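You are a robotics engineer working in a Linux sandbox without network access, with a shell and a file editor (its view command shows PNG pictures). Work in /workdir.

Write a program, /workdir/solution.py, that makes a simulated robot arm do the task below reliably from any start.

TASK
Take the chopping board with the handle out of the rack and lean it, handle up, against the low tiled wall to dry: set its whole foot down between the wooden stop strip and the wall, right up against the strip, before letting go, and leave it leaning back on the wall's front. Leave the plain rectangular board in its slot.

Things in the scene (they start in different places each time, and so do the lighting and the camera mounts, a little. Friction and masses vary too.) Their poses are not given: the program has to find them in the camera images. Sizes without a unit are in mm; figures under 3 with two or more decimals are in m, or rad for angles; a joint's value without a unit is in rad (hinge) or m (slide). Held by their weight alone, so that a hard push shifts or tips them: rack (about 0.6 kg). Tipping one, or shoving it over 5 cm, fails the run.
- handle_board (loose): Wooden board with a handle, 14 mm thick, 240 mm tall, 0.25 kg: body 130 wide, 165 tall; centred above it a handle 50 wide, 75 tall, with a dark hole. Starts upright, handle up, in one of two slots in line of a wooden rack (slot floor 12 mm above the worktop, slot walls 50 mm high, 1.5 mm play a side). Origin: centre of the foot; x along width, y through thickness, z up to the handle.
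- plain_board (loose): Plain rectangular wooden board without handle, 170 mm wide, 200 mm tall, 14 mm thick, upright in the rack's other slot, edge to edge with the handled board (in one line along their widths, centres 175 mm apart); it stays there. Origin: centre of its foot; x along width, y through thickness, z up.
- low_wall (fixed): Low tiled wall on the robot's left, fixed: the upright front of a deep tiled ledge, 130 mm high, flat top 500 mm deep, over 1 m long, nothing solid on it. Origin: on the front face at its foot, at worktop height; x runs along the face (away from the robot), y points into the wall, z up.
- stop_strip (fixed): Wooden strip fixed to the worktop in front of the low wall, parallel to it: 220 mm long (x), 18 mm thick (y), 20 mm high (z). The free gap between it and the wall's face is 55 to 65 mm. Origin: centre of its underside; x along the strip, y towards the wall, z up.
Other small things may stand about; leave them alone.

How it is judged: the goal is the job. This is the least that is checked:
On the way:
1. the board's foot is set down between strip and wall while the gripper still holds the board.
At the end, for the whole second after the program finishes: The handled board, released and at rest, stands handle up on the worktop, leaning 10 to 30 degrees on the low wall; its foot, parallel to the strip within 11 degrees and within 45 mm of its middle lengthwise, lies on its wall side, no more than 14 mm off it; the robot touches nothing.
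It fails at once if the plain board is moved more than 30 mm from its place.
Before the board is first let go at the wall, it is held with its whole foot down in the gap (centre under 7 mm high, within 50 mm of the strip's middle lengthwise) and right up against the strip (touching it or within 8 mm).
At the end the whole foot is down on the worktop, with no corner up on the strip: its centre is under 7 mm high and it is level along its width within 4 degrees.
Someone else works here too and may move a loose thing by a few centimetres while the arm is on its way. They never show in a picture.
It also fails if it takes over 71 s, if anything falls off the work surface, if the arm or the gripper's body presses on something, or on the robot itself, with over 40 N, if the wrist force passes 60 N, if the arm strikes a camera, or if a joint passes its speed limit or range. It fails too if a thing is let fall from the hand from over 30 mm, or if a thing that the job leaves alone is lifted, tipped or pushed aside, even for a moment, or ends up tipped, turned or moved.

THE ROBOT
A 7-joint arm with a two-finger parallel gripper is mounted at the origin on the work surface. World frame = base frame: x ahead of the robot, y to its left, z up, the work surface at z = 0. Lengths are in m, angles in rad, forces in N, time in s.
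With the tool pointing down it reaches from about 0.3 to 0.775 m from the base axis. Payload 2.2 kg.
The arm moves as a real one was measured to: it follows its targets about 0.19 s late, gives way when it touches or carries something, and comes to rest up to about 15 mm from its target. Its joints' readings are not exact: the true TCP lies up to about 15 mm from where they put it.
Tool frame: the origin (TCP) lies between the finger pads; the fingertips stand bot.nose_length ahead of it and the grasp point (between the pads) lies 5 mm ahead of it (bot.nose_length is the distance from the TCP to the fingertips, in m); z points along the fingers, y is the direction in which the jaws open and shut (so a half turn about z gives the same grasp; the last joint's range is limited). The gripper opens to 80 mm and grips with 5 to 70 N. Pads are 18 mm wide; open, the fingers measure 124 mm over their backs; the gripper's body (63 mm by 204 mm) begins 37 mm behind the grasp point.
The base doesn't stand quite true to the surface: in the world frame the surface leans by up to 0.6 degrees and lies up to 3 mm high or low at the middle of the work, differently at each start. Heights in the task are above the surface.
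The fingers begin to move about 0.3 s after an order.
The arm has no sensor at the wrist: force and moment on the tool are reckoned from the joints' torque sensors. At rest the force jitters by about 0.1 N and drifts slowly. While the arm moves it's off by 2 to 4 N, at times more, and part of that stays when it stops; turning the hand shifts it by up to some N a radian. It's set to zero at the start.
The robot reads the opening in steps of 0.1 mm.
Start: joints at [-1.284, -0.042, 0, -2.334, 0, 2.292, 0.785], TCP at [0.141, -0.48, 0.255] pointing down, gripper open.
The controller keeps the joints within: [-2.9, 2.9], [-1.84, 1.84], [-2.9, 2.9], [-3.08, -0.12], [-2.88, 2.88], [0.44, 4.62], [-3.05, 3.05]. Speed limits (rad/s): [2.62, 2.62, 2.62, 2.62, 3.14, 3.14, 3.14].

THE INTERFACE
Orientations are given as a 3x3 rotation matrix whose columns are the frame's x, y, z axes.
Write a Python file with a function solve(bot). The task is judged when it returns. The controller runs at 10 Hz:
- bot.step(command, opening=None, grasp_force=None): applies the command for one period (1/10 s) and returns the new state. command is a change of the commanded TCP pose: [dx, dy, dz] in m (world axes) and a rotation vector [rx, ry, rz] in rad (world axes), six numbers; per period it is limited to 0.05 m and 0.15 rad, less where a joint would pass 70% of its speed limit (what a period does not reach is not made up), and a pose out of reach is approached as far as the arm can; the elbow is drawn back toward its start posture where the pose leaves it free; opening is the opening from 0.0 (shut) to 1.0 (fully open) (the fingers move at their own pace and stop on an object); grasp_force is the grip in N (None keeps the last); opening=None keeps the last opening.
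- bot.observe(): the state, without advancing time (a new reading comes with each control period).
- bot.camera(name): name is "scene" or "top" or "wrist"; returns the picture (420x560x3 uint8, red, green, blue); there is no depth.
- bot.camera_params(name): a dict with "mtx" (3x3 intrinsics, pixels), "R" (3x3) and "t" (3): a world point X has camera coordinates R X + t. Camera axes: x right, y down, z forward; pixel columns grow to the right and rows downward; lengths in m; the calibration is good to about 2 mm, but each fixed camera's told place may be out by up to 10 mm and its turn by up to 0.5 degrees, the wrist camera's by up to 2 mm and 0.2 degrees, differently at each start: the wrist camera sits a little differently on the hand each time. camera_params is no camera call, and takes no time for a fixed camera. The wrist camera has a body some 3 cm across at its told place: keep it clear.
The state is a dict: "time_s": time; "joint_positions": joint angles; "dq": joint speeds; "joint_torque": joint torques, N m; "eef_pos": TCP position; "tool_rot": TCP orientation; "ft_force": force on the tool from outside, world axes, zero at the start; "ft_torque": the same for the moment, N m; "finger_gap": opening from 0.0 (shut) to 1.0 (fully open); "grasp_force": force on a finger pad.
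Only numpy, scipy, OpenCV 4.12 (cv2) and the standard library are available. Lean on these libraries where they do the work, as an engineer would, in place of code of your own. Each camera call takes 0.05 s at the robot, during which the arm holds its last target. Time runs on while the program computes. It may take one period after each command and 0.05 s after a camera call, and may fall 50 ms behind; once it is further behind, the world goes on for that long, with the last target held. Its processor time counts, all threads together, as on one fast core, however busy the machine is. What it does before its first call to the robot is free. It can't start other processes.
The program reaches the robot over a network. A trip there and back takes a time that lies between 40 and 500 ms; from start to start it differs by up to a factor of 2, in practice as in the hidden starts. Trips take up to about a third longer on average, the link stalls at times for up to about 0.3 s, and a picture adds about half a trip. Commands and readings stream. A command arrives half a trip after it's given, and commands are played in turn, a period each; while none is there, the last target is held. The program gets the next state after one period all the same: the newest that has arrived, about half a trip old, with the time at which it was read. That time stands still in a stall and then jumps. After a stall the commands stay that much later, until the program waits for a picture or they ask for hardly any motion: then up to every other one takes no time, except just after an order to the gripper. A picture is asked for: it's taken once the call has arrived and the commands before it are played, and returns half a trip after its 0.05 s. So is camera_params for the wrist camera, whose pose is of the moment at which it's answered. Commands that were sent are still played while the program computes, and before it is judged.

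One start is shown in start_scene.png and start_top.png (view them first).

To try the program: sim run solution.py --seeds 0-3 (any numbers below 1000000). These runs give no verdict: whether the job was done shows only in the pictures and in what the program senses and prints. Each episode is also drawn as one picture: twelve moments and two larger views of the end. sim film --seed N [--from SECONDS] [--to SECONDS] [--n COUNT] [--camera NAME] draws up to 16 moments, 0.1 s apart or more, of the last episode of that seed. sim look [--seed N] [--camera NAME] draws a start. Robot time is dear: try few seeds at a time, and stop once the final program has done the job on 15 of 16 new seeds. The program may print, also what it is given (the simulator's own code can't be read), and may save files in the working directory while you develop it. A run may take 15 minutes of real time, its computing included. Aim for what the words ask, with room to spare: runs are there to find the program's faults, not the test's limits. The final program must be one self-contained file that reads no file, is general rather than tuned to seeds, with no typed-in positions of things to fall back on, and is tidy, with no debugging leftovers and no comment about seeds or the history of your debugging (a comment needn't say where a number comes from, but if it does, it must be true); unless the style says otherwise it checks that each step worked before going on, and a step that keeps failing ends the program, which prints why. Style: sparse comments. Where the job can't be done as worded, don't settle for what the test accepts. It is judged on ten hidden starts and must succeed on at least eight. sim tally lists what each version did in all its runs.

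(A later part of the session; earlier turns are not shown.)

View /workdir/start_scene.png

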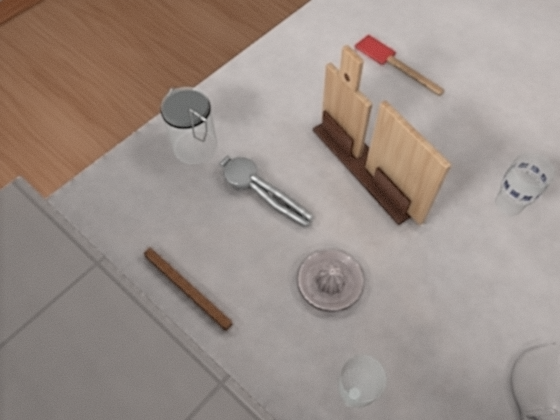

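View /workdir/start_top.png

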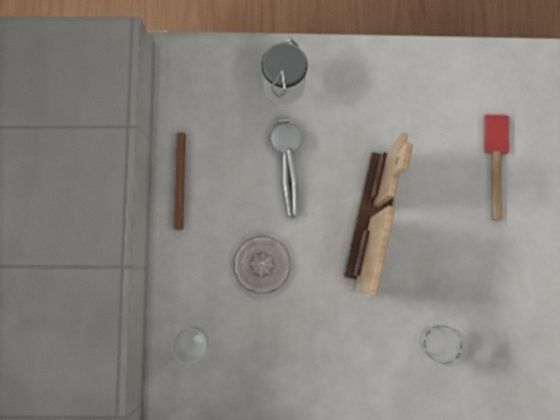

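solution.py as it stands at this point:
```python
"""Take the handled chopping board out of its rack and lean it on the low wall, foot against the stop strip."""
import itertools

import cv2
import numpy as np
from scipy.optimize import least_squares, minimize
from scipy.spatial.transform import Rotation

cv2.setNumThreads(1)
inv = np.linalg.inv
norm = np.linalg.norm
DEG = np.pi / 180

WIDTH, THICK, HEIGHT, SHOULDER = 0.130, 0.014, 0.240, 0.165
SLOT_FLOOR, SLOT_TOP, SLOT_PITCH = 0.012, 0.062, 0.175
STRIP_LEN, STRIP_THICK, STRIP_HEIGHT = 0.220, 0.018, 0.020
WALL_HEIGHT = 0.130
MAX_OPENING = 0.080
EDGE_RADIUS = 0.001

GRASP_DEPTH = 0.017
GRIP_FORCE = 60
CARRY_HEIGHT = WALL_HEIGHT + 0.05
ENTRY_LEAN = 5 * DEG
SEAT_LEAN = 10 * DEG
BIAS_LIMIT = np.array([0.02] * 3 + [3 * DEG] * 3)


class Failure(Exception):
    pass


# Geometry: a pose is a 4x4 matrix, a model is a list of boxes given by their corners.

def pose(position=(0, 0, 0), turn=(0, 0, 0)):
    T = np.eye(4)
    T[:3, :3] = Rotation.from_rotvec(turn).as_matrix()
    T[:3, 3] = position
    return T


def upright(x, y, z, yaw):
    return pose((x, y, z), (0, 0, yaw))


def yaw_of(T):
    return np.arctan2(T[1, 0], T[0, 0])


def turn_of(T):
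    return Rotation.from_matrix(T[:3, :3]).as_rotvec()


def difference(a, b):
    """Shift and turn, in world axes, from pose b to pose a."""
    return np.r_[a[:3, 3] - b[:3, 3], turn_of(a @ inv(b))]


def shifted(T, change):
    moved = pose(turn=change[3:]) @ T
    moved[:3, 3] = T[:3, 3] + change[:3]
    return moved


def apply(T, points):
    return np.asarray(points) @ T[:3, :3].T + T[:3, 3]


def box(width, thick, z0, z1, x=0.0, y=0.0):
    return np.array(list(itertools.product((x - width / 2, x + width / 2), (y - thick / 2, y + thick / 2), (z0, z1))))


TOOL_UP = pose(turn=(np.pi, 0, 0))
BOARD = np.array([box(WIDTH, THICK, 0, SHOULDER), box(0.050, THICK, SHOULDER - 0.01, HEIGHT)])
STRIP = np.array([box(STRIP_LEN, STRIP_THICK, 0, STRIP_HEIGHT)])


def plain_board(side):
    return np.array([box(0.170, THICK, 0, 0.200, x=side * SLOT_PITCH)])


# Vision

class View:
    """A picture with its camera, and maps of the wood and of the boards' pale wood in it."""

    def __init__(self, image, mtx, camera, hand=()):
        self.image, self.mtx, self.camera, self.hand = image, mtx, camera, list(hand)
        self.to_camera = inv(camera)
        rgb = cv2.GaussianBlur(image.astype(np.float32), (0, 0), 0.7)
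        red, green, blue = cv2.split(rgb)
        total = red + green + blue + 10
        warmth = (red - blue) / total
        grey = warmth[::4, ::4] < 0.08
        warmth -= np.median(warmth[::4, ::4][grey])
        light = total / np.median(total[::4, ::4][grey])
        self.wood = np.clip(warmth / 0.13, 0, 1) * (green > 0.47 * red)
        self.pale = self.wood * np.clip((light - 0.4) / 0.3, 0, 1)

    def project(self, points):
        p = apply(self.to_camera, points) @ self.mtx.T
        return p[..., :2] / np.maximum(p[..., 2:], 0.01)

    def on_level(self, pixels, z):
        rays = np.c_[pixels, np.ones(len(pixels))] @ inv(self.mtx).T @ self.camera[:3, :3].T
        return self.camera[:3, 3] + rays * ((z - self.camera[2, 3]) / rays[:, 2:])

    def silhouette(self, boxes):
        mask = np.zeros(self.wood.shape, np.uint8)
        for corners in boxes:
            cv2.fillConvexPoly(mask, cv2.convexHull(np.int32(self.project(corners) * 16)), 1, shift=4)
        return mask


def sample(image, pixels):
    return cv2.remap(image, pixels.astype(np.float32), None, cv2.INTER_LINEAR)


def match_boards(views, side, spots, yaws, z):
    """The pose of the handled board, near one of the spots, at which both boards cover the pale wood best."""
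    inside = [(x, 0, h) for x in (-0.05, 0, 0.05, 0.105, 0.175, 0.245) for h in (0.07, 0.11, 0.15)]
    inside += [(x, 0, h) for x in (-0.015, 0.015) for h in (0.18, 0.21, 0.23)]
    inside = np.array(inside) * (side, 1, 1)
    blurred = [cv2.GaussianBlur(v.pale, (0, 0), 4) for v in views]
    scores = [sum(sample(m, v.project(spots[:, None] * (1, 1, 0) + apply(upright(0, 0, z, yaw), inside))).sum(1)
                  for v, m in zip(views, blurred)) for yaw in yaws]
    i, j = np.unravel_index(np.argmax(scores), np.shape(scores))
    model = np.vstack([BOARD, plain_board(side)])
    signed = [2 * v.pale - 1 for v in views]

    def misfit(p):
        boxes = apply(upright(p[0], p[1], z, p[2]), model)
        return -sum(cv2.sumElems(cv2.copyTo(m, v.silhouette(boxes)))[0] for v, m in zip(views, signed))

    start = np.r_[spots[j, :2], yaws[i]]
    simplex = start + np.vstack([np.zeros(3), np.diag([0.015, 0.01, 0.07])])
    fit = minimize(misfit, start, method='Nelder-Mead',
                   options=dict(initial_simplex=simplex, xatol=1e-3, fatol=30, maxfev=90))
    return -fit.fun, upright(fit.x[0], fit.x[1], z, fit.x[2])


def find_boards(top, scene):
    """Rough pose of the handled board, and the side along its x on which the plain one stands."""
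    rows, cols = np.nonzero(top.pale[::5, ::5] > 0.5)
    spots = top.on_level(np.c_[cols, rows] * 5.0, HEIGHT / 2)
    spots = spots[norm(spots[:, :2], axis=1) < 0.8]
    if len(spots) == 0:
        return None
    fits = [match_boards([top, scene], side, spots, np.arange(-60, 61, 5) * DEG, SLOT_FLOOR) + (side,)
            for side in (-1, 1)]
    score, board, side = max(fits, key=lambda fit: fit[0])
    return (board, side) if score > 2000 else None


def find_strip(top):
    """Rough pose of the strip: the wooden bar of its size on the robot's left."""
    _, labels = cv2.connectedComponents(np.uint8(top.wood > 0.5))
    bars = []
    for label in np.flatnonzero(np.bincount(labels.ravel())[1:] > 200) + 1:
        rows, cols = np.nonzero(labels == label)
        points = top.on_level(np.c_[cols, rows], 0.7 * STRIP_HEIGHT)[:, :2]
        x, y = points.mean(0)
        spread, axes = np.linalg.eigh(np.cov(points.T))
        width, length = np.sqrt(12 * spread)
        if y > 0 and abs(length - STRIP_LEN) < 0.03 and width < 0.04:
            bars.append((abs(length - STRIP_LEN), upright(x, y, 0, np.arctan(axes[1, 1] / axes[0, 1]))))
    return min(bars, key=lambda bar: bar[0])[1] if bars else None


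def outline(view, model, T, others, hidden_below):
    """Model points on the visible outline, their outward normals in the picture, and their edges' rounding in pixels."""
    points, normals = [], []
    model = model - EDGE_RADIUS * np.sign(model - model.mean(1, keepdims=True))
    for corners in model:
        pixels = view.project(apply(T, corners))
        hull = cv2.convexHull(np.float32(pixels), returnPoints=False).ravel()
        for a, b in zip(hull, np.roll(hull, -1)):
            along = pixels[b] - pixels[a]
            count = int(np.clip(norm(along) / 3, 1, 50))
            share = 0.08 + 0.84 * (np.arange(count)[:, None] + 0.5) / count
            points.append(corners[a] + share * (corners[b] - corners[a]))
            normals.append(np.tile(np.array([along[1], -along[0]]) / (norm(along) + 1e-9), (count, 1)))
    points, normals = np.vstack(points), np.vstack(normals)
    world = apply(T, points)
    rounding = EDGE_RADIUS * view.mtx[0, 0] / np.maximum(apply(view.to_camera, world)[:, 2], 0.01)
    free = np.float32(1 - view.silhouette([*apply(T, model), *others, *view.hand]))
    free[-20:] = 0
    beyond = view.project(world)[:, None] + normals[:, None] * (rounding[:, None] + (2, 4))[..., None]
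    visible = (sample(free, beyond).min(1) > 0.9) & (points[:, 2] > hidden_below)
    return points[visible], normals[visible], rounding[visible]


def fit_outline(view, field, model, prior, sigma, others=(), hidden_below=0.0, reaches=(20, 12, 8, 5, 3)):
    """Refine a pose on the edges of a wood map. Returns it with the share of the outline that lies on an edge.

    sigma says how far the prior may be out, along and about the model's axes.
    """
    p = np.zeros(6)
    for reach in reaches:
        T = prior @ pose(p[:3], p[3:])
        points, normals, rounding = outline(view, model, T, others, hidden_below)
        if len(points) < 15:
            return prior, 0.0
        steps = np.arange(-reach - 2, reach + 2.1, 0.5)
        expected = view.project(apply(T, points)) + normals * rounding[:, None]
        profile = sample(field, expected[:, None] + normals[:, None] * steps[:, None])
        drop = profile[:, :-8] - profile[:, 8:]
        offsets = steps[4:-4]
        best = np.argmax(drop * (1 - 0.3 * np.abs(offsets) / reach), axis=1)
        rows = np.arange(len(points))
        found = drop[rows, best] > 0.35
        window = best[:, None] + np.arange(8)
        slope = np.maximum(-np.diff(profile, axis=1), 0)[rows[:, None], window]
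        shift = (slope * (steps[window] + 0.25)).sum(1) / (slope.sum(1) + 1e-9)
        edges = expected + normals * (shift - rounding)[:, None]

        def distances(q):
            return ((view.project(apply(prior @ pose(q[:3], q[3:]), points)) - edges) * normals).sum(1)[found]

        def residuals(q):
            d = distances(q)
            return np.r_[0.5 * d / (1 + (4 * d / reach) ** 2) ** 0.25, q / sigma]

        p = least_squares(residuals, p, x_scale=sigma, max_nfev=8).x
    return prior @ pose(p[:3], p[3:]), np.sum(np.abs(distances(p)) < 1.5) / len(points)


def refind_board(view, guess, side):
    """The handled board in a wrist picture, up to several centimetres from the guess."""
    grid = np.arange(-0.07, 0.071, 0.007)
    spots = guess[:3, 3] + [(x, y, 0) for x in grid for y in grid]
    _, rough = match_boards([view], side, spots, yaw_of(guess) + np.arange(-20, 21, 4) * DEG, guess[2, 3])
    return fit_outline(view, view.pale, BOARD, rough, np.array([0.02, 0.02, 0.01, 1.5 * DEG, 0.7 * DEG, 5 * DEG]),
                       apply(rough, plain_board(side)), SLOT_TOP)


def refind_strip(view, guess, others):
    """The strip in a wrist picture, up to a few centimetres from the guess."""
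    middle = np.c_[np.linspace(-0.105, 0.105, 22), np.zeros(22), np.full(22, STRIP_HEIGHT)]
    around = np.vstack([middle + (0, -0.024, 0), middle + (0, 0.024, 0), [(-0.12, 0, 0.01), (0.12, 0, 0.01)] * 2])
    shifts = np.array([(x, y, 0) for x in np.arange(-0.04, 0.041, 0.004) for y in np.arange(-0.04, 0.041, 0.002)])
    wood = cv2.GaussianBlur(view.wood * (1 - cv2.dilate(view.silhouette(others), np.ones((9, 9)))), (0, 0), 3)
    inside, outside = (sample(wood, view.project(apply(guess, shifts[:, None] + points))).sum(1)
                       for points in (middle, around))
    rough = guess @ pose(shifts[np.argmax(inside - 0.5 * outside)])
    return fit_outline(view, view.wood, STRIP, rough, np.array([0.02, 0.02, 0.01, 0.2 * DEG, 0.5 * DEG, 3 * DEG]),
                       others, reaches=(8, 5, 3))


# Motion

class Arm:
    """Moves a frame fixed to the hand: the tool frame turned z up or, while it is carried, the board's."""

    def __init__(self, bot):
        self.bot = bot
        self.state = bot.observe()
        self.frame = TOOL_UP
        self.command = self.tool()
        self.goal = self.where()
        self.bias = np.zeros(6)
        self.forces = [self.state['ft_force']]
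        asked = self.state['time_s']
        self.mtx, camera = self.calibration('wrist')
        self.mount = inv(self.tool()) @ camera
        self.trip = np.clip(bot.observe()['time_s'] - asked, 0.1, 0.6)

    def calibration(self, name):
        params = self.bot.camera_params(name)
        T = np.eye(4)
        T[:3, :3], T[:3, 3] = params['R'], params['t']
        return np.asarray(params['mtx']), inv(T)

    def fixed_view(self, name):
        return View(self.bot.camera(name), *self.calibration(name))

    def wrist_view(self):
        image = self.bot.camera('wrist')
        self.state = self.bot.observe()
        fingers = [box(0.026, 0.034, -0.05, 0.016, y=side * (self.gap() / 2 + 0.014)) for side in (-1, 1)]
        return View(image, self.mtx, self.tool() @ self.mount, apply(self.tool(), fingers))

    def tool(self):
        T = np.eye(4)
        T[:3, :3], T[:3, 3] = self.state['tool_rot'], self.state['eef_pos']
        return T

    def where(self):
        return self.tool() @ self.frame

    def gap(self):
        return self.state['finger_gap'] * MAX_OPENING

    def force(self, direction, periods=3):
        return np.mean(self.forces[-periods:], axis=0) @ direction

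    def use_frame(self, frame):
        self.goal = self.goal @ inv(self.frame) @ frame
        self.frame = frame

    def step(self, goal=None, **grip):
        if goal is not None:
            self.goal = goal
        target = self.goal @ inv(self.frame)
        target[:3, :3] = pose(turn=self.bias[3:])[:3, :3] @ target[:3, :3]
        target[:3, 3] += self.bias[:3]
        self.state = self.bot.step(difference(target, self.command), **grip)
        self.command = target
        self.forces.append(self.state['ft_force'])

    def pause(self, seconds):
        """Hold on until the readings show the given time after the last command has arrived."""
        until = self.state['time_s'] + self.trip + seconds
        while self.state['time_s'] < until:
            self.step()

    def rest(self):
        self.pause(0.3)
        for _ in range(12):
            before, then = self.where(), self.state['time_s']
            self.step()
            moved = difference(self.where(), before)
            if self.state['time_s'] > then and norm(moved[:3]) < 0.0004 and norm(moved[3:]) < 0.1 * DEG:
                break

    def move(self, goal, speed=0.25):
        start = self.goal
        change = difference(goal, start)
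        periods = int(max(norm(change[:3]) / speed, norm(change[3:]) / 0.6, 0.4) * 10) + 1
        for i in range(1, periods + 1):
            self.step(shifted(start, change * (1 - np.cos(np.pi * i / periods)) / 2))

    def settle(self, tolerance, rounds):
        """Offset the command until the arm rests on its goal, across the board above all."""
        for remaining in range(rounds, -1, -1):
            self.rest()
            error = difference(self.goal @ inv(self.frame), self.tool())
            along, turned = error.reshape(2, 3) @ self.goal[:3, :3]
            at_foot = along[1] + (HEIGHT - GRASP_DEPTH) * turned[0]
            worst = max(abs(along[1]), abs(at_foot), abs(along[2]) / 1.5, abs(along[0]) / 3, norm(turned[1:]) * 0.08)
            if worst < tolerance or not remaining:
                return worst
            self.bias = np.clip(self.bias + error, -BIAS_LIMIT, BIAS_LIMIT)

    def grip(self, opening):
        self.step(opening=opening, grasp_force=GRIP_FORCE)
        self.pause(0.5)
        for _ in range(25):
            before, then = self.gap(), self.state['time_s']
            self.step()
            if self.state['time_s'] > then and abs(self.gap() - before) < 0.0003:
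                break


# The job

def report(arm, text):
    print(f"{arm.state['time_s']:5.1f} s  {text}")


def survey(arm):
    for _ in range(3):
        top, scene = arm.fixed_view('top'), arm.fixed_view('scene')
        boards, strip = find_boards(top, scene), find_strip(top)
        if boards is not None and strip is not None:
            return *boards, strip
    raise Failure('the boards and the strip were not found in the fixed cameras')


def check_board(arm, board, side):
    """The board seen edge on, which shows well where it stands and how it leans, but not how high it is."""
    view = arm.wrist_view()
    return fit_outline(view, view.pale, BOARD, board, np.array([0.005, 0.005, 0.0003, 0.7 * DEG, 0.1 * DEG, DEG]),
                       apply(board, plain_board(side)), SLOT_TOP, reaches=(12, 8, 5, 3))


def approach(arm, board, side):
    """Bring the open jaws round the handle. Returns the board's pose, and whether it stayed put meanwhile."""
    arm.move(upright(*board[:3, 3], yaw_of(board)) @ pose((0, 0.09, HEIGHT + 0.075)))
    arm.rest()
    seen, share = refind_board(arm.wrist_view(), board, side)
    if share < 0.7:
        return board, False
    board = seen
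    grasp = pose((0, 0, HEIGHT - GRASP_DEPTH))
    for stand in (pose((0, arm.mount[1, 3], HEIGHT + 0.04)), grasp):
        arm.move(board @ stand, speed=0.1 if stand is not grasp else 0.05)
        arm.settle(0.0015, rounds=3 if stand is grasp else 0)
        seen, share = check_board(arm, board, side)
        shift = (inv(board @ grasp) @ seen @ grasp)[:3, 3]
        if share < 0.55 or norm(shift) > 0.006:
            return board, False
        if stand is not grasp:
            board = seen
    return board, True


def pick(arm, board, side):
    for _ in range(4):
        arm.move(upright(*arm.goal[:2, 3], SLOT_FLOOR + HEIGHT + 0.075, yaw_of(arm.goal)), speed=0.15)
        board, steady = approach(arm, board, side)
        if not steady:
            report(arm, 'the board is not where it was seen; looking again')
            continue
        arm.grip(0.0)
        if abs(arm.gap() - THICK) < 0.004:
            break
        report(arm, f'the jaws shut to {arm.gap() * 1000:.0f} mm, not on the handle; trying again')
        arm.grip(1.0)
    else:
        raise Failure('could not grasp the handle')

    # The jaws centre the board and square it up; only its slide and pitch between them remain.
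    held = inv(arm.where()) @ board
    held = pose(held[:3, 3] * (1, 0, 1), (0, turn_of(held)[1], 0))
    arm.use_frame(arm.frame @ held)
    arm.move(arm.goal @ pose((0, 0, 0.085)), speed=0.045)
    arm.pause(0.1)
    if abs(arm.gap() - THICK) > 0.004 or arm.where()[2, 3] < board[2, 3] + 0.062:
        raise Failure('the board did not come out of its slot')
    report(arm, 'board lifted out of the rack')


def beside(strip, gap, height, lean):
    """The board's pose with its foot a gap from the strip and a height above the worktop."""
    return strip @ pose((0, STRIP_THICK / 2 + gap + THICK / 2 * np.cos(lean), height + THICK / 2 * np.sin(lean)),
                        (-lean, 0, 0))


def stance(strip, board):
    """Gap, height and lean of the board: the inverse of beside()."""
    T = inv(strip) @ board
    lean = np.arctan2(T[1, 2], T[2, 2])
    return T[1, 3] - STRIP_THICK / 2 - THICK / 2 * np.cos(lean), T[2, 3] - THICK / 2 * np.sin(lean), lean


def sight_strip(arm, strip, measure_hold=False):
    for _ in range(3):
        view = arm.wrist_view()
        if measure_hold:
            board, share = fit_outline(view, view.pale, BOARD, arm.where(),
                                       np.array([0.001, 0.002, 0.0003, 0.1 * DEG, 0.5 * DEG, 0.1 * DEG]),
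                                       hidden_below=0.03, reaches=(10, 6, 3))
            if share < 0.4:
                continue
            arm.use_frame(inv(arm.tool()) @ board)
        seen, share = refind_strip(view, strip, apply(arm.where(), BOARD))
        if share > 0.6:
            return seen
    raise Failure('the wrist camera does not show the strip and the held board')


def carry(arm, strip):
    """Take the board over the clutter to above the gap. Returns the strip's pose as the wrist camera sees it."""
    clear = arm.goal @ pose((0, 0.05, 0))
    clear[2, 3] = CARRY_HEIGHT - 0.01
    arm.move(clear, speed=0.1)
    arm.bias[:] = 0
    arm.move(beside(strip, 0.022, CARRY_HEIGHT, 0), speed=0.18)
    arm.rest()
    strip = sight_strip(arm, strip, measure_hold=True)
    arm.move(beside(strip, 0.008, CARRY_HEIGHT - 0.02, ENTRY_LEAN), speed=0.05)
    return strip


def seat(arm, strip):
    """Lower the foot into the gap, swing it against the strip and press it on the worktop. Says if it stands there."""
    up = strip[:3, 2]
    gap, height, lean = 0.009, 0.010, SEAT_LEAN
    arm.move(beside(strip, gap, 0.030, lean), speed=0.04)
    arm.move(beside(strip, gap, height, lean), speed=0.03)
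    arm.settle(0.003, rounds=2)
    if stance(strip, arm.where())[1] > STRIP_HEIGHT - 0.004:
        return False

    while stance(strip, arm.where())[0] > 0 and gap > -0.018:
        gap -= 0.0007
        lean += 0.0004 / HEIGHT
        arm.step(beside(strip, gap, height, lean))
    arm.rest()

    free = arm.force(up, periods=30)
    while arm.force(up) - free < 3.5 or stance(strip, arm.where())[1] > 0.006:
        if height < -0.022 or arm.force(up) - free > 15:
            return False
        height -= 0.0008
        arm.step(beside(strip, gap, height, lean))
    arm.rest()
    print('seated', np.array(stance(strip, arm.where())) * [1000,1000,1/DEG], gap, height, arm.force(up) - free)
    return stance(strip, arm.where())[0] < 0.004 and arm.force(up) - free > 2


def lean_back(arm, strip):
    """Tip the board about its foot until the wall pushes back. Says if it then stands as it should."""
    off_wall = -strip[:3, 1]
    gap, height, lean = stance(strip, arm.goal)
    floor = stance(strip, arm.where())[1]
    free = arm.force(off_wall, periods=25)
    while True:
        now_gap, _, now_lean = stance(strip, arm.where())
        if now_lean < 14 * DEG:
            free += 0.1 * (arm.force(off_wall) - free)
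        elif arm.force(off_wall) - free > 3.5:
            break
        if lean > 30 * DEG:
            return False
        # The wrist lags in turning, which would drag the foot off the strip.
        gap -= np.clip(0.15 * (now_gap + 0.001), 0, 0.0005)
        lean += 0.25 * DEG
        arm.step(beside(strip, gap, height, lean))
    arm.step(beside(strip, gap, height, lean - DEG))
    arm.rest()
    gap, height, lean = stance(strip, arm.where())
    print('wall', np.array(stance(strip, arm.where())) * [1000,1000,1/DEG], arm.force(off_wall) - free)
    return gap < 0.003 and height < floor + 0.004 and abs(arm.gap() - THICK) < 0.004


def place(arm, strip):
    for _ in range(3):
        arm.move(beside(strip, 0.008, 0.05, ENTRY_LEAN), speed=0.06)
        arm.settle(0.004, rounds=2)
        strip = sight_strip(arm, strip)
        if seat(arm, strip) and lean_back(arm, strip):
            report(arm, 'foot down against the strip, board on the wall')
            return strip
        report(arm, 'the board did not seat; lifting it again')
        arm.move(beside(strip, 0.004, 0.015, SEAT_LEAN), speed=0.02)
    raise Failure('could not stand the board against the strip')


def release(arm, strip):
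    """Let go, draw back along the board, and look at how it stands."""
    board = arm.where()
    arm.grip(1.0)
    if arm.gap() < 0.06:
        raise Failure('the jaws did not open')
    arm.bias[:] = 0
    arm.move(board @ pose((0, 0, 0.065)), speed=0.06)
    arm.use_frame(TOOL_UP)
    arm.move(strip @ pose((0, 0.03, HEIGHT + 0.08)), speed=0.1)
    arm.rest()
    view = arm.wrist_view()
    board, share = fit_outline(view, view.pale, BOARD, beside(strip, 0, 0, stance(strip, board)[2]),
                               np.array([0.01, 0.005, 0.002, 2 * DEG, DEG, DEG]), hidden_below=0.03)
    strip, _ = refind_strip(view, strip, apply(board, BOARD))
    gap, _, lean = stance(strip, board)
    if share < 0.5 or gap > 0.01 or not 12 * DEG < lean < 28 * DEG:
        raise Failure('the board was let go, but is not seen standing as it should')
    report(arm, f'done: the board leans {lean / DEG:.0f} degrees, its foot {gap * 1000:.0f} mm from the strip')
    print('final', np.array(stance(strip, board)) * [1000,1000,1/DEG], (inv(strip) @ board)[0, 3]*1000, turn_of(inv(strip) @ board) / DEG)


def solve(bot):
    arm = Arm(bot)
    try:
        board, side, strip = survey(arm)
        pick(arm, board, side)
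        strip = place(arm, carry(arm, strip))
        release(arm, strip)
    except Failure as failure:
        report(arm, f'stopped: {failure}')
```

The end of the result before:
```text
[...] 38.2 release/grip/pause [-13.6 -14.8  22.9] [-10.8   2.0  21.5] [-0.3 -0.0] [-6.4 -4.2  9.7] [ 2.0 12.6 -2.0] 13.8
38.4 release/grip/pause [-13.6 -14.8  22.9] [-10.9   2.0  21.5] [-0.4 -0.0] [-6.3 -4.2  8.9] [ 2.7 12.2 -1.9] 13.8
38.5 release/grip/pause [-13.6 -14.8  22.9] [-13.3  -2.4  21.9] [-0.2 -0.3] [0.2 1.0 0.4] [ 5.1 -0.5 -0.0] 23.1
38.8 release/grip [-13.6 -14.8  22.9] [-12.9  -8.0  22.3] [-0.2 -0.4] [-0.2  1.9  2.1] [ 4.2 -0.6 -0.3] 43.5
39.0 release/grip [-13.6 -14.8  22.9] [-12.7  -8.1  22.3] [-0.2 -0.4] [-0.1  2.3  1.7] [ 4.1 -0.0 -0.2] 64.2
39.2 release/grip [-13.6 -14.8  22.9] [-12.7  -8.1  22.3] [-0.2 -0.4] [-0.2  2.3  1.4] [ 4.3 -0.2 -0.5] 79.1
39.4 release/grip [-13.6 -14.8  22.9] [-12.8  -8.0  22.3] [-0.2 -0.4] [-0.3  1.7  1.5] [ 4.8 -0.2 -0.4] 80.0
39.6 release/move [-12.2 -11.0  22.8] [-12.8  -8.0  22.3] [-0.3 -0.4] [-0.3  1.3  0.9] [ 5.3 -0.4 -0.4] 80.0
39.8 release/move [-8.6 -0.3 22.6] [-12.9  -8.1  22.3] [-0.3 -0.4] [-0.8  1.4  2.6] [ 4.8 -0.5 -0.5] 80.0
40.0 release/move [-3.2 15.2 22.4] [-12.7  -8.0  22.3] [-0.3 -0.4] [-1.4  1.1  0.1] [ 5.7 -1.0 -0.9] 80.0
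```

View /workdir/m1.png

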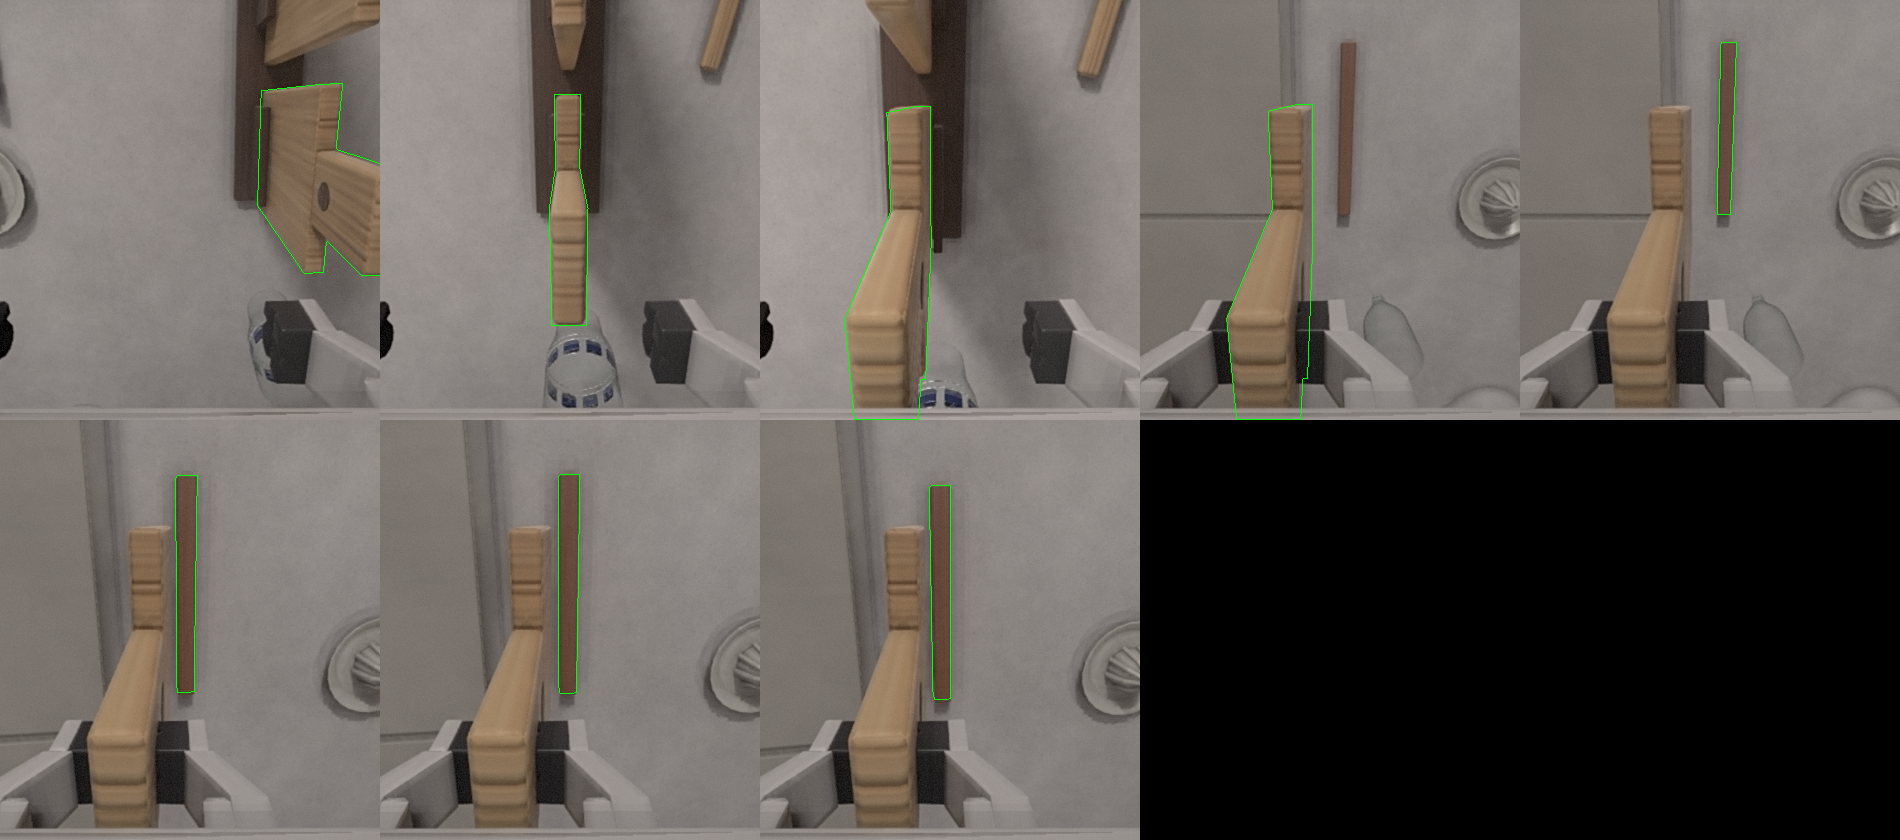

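```bash
cd /workdir; python3 - <<'E'
s=open('solution.py').read()
s=s.replace("ENTRY_LEAN = 5 * DEG\nSEAT_LEAN = 10 * DEG","ENTRY_GAP, ENTRY_LEAN = 0.011, 8 * DEG")
s=s.replace('''    def grip(self''','''    def relax(self):
        """Take most of the load off whatever the arm is pressing on."""
        self.bias = difference(self.command, self.tool())
        self.goal = self.where()
        for _ in range(5):
            self.bias *= 0.75
            self.step()
        self.rest()

    def grip(self''')
s=s.replace('''def pick(arm, board, side):
''','''def pick(arm, board, side):
    """Grasp the handle and lift the board out of its slot. Returns the pose in which it stood."""
''').replace("""    report(arm, 'board lifted out of the rack')
""","""    report(arm, 'board lifted out of the rack')
    return board
""")
a=s.index("    arm.move(beside(strip, 0.008, CARRY_HEIGHT - 0.02"); b=s.index("def release(")
s=s[:a]+'''    arm.move(beside(strip, 0.008, CARRY_HEIGHT - 0.02, ENTRY_LEAN), speed=0.05)
    return strip


def touch_down(arm, strip, free):
    """Lower the foot until it stops and bears weight. Returns the height the readings give there, or None."""
    gap, height, lean = stance(strip, arm.goal)
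    heights = []
    while height > -0.03:
        height -= 0.001
        arm.step(beside(strip, gap, height, lean))
        heights.append(stance(strip, arm.where())[1])
        load = arm.force(UP) - free
        if len(heights) > 4 and (load > 8 or load > 3 and heights[-4] - heights[-1] < 0.001):
            arm.rest()
            print('touch', np.array(stance(strip, arm.where())) * [1000,1000,1/DEG], height, arm.force(UP) - free)
            return stance(strip, arm.where())[1]
    return None


def seat(arm, strip):
    """Find the worktop with the foot, swing the foot against the strip and set it down there. Says if that worked."""
    arm.move(beside(strip, ENTRY_GAP, 0.015, ENTRY_LEAN), speed=0.03)
    free = arm.force(UP, periods=30)
    floor = touch_down(arm, strip, free)
    if floor is None or floor > STRIP_HEIGHT - 0.005:
        return False

    gap, height, lean = stance(strip, arm.goal)
    while stance(strip, arm.where())[1] < floor + 0.001:
        if height > 0.04:
            return False
        height += 0.0015
        arm.step(beside(strip, gap, height, lean))
    while stance(strip, arm.where())[0] > 0.001 and gap > -0.015:
        gap -= 0.0009
        lean += 0.0005 / HEIGHT
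        arm.step(beside(strip, gap, height, lean))
    print('slid', np.array(stance(strip, arm.where())) * [1000,1000,1/DEG], gap, height)

    down = touch_down(arm, strip, free)
    return down is not None and abs(down - floor) < 0.003 and stance(strip, arm.where())[0] < 0.004


def lean_back(arm, strip):
    """Tip the board about its foot until it meets the wall. Says if it then stands as it should."""
    gap, height, lean = stance(strip, arm.goal)
    gap_limit = gap - 0.008
    seated, floor, _ = stance(strip, arm.where())
    while True:
        now_gap, _, now_lean = stance(strip, arm.where())
        # On the wall's edge the board becomes a lever that drives the foot at the strip.
        if now_lean > 15 * DEG and now_gap < seated - 0.002:
            break
        if now_lean > 26 * DEG or lean > 32 * DEG:
            return False
        # Until then the wrist lags in turning, which would drag the foot off the strip.
        gap = max(gap - np.clip(0.2 * (now_gap - seated), 0, 0.0005), gap_limit)
        lean += (0.4 if now_lean < 13 * DEG else 0.25) * DEG
        arm.step(beside(strip, gap, height, lean))
    arm.rest()
    print('wall', np.array(stance(strip, arm.where())) * [1000,1000,1/DEG], arm.force(strip[:3,1]) - arm.force(strip[:3,1],50))
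    arm.relax()
    gap, height, lean = stance(strip, arm.where())
    print('relaxed', np.array(stance(strip, arm.where())) * [1000,1000,1/DEG])
    return gap < 0.003 and height < floor + 0.004 and abs(arm.gap() - THICK) < 0.004


def place(arm, strip):
    for _ in range(2):
        arm.move(beside(strip, ENTRY_GAP - 0.002, 0.05, ENTRY_LEAN), speed=0.06)
        arm.settle(0.003, rounds=2)
        strip = sight_strip(arm, strip)
        if seat(arm, strip) and lean_back(arm, strip):
            report(arm, 'foot down against the strip, board on the wall')
            return strip
        report(arm, 'the board did not seat; lifting it again')
        arm.move(beside(strip, 0.004, 0.015, ENTRY_LEAN), speed=0.02)
    raise Failure('could not stand the board against the strip')


'''+s[b:]
s=s.replace("TOOL_UP = pose","UP = np.array([0, 0, 1])\nTOOL_UP = pose",1)
s=s.replace('''        pick(arm, board, side)
        strip = place''','''        board = pick(arm, board, side)
        # The readings' idea of level is a little off; the board stood on the same worktop as the strip.
        strip = strip @ pose(turn=(0, -np.arcsin(board[2, 0]), 0))
        strip = place''')
open('solution.py','w').write(s)
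E
cat solution.py wrap.py > dev.py; sim run dev.py --seeds 1,4,5 || sim run dev.py --seeds 4-6
```

```text
seed 1: ran (47.34 s, 0.15 s of it while the program computed)
  peaks (forces smoothed over 0.04 s; joint_speed as a share of its limit): {'wrist_N': 8.7, 'joint_speed': 0.22}
  printed:
       fit   4.7 board 0.84 [ 468.7 -254.    17.1] [-0.7 -0.7  1.9] top [ 466.  -251.5  237.1]
       fit   6.9 board 0.80 [ 467.5 -254.7   17.1] [-1.  -0.7  1.6] top [ 464.8 -250.9  237. ]
       fit   9.6 board 0.85 [ 465.1 -252.7   17. ] [-0.8 -0.7  1.4] top [ 462.3 -249.7  237. ]
     13.1 s  board lifted out of the rack
       fit  18.5 board 0.78 [462.4 371.9 170.7] [ 0.3 -0.9  6.4] top [458.9 370.7 390.7]
       fit  18.5 strip 1.00 [495.6 326.2   0.3] [ 0.  -0.7  6.2] top [495.6 326.2   0.3]
       fit  22.9 strip 1.00 [493.4 326.9  -3.2] [ 0.  -0.7  6.2] top [493.4 326.9  -3.2]
    touch [9.2 8.1 8.4] -0.0030000000000000035 4.261465733534836
    slid [ 0.8 14.2  9.3] -0.014200000000000103 0.0225
    touch [-0.4  8.2  9.8] -0.0035000000000000135 4.805863394699676
    wall [-5.9  9.7 21.7] -2.3788792053156964
    relaxed [-6.   9.9 21.7]
     40.4 s  foot down against the strip, board on the wall
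       fit  45.3 board 0.90 [494.9 341.3   2.9] [-21.1  -2.6   5.8] top [481.1 419.9 207.9]
       fit  45.3 strip 1.00 [492.6 327.6   3.3] [-0.  -0.6  6.3] top [492.6 327.6   3.3]
     45.3 s  done: the board leans 21 degrees, its foot -2 mm from the strip
    final [-2.2 -3.  21.2] 3.8150715223462806 [-21.2  -0.8  -0.3]
    end 45.2833 trip 0.1
    d/r_82384.pk
seed 4: ran (46.84 s, 0.07 s of it while the program computed)
  peaks (forces smoothed over 0.04 s; joint_speed as a share of its limit): {'wrist_N': 9.19, 'joint_speed': 0.28}
  printed:
       fit   4.8 board 0.98 [ 491.3 -163.6   15.9] [-0.5 -1.1  0.2] top [ 487.1 -161.8  235.9]
       fit   6.7 board 0.94 [ 490.5 -164.5   16. ] [-1.1 -1.1 -0.1] top [ 486.1 -160.3  235.9]
       fit   9.4 board 0.79 [ 487.5 -162.8   15.9] [-1.  -1.1 -0.1] top [ 483.1 -159.1  235.8]
     13.0 s  board lifted out of the rack
       fit  17.5 board 0.93 [507.4 315.3 170.3] [ 0.1 -1.5 -6. ] top [501.6 315.1 390.2]
       fit  17.5 strip 1.00 [532.7 279.4   2.5] [-0.1 -1.1 -5.5] top [532.7 279.4   2.5]
       fit  21.7 strip 1.00 [530.2 280.4   2.1] [-0.1 -1.1 -5.6] top [530.2 280.4   2.1]
    touch [9.4 1.4 8.4] -0.011000000000000006 6.927141420755334
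    slid [0.7 7.2 9.2] -0.014199999999999937 0.01599999999999999
    touch [-1.3  1.8  9.8] -0.010000000000000023 4.724318744558213
    wall [-7.7  3.6 22. ] -3.4004578249142354
    relaxed [-7.9  3.8 22.1]
     40.2 s  foot down against the strip, board on the wall
       fit  44.8 board 0.97 [534.6 293.8   5. ] [-21.2  -0.9  -6.2] top [535.6 373.3 210.1]
       fit  44.8 strip 0.99 [530.5 280.7   5.3] [-0.1 -1.1 -5.3] top [530.5 280.7   5.3]
     44.8 s  done: the board leans 21 degrees, its foot -2 mm from the strip
    final [-2.1 -2.9 21.1] 2.8981409398568525 [-21.1  -0.7  -0.8]
    end 44.8333 trip 0.1
    d/r_73457.pk
seed 5: ran (50.08 s, 0.05 s of it while the program computed)
  peaks (forces smoothed over 0.04 s; joint_speed as a share of its limit): {'wrist_N': 10.97, 'joint_speed': 0.26}
  printed:
       fit   6.6 board 0.80 [611.6 -96.8  13. ] [ 0.4 -0.4 -8.2] top [610.  -98.2 232.9]
       fit   8.5 board 0.85 [609.1 -98.3  12.9] [-0.1 -0.4 -7.6] top [607.8 -97.9 232.9]
       fit  11.6 board 0.78 [606.  -95.9  12.9] [ 0.3 -0.4 -7.3] top [604.4 -96.7 232.9]
     15.2 s  board lifted out of the rack
       fit  20.0 board 0.44 [419.8 342.9 172.6] [-0.8 -0.2 -3. ] top [419.1 345.8 392.6]
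       fit  20.0 strip 1.00 [442.9 316.    2.5] [-0.  -0.4 -2.9] top [442.9 316.    2.5]
       fit  24.4 strip 0.98 [440.1 317.1   2.1] [-0.  -0.3 -3.2] top [440.1 317.1   2.1]
    touch [11.1  1.9  8.1] -0.009000000000000008 5.430142097185064
    slid [0.4 8.9 9.3] -0.012399999999999993 0.017999999999999988
    touch [-1.7  1.9 10. ] -0.01100000000000002 6.041583398095208
    wall [-10.    4.6  22.1] -4.477215712645863
    relaxed [-10.3   4.9  22.2]
     42.6 s  foot down against the strip, board on the wall
       fit  47.8 board 0.71 [448.4 331.5   5. ] [-19.8  -1.2  -3.5] top [446.1 406.  212. ]
       fit  47.8 strip 0.99 [440.9 317.    2.1] [-0.  -0.3 -3. ] top [440.9 317.    2.1]
     47.8 s  done: the board leans 20 degrees, its foot -1 mm from the strip
    final [-0.8  0.5 19.7] 6.769210652668834 [-19.7  -1.4  -0.5]
    end 47.7583 trip 0.1167
    d/r_72055.pk
seed 1 drawn, picture: /workdir/pics/film_17_1.png
seed 4 drawn, picture: /workdir/pics/film_17_4.png
seed 5 drawn, picture: /workdir/pics/film_17_5.png
3 run
```

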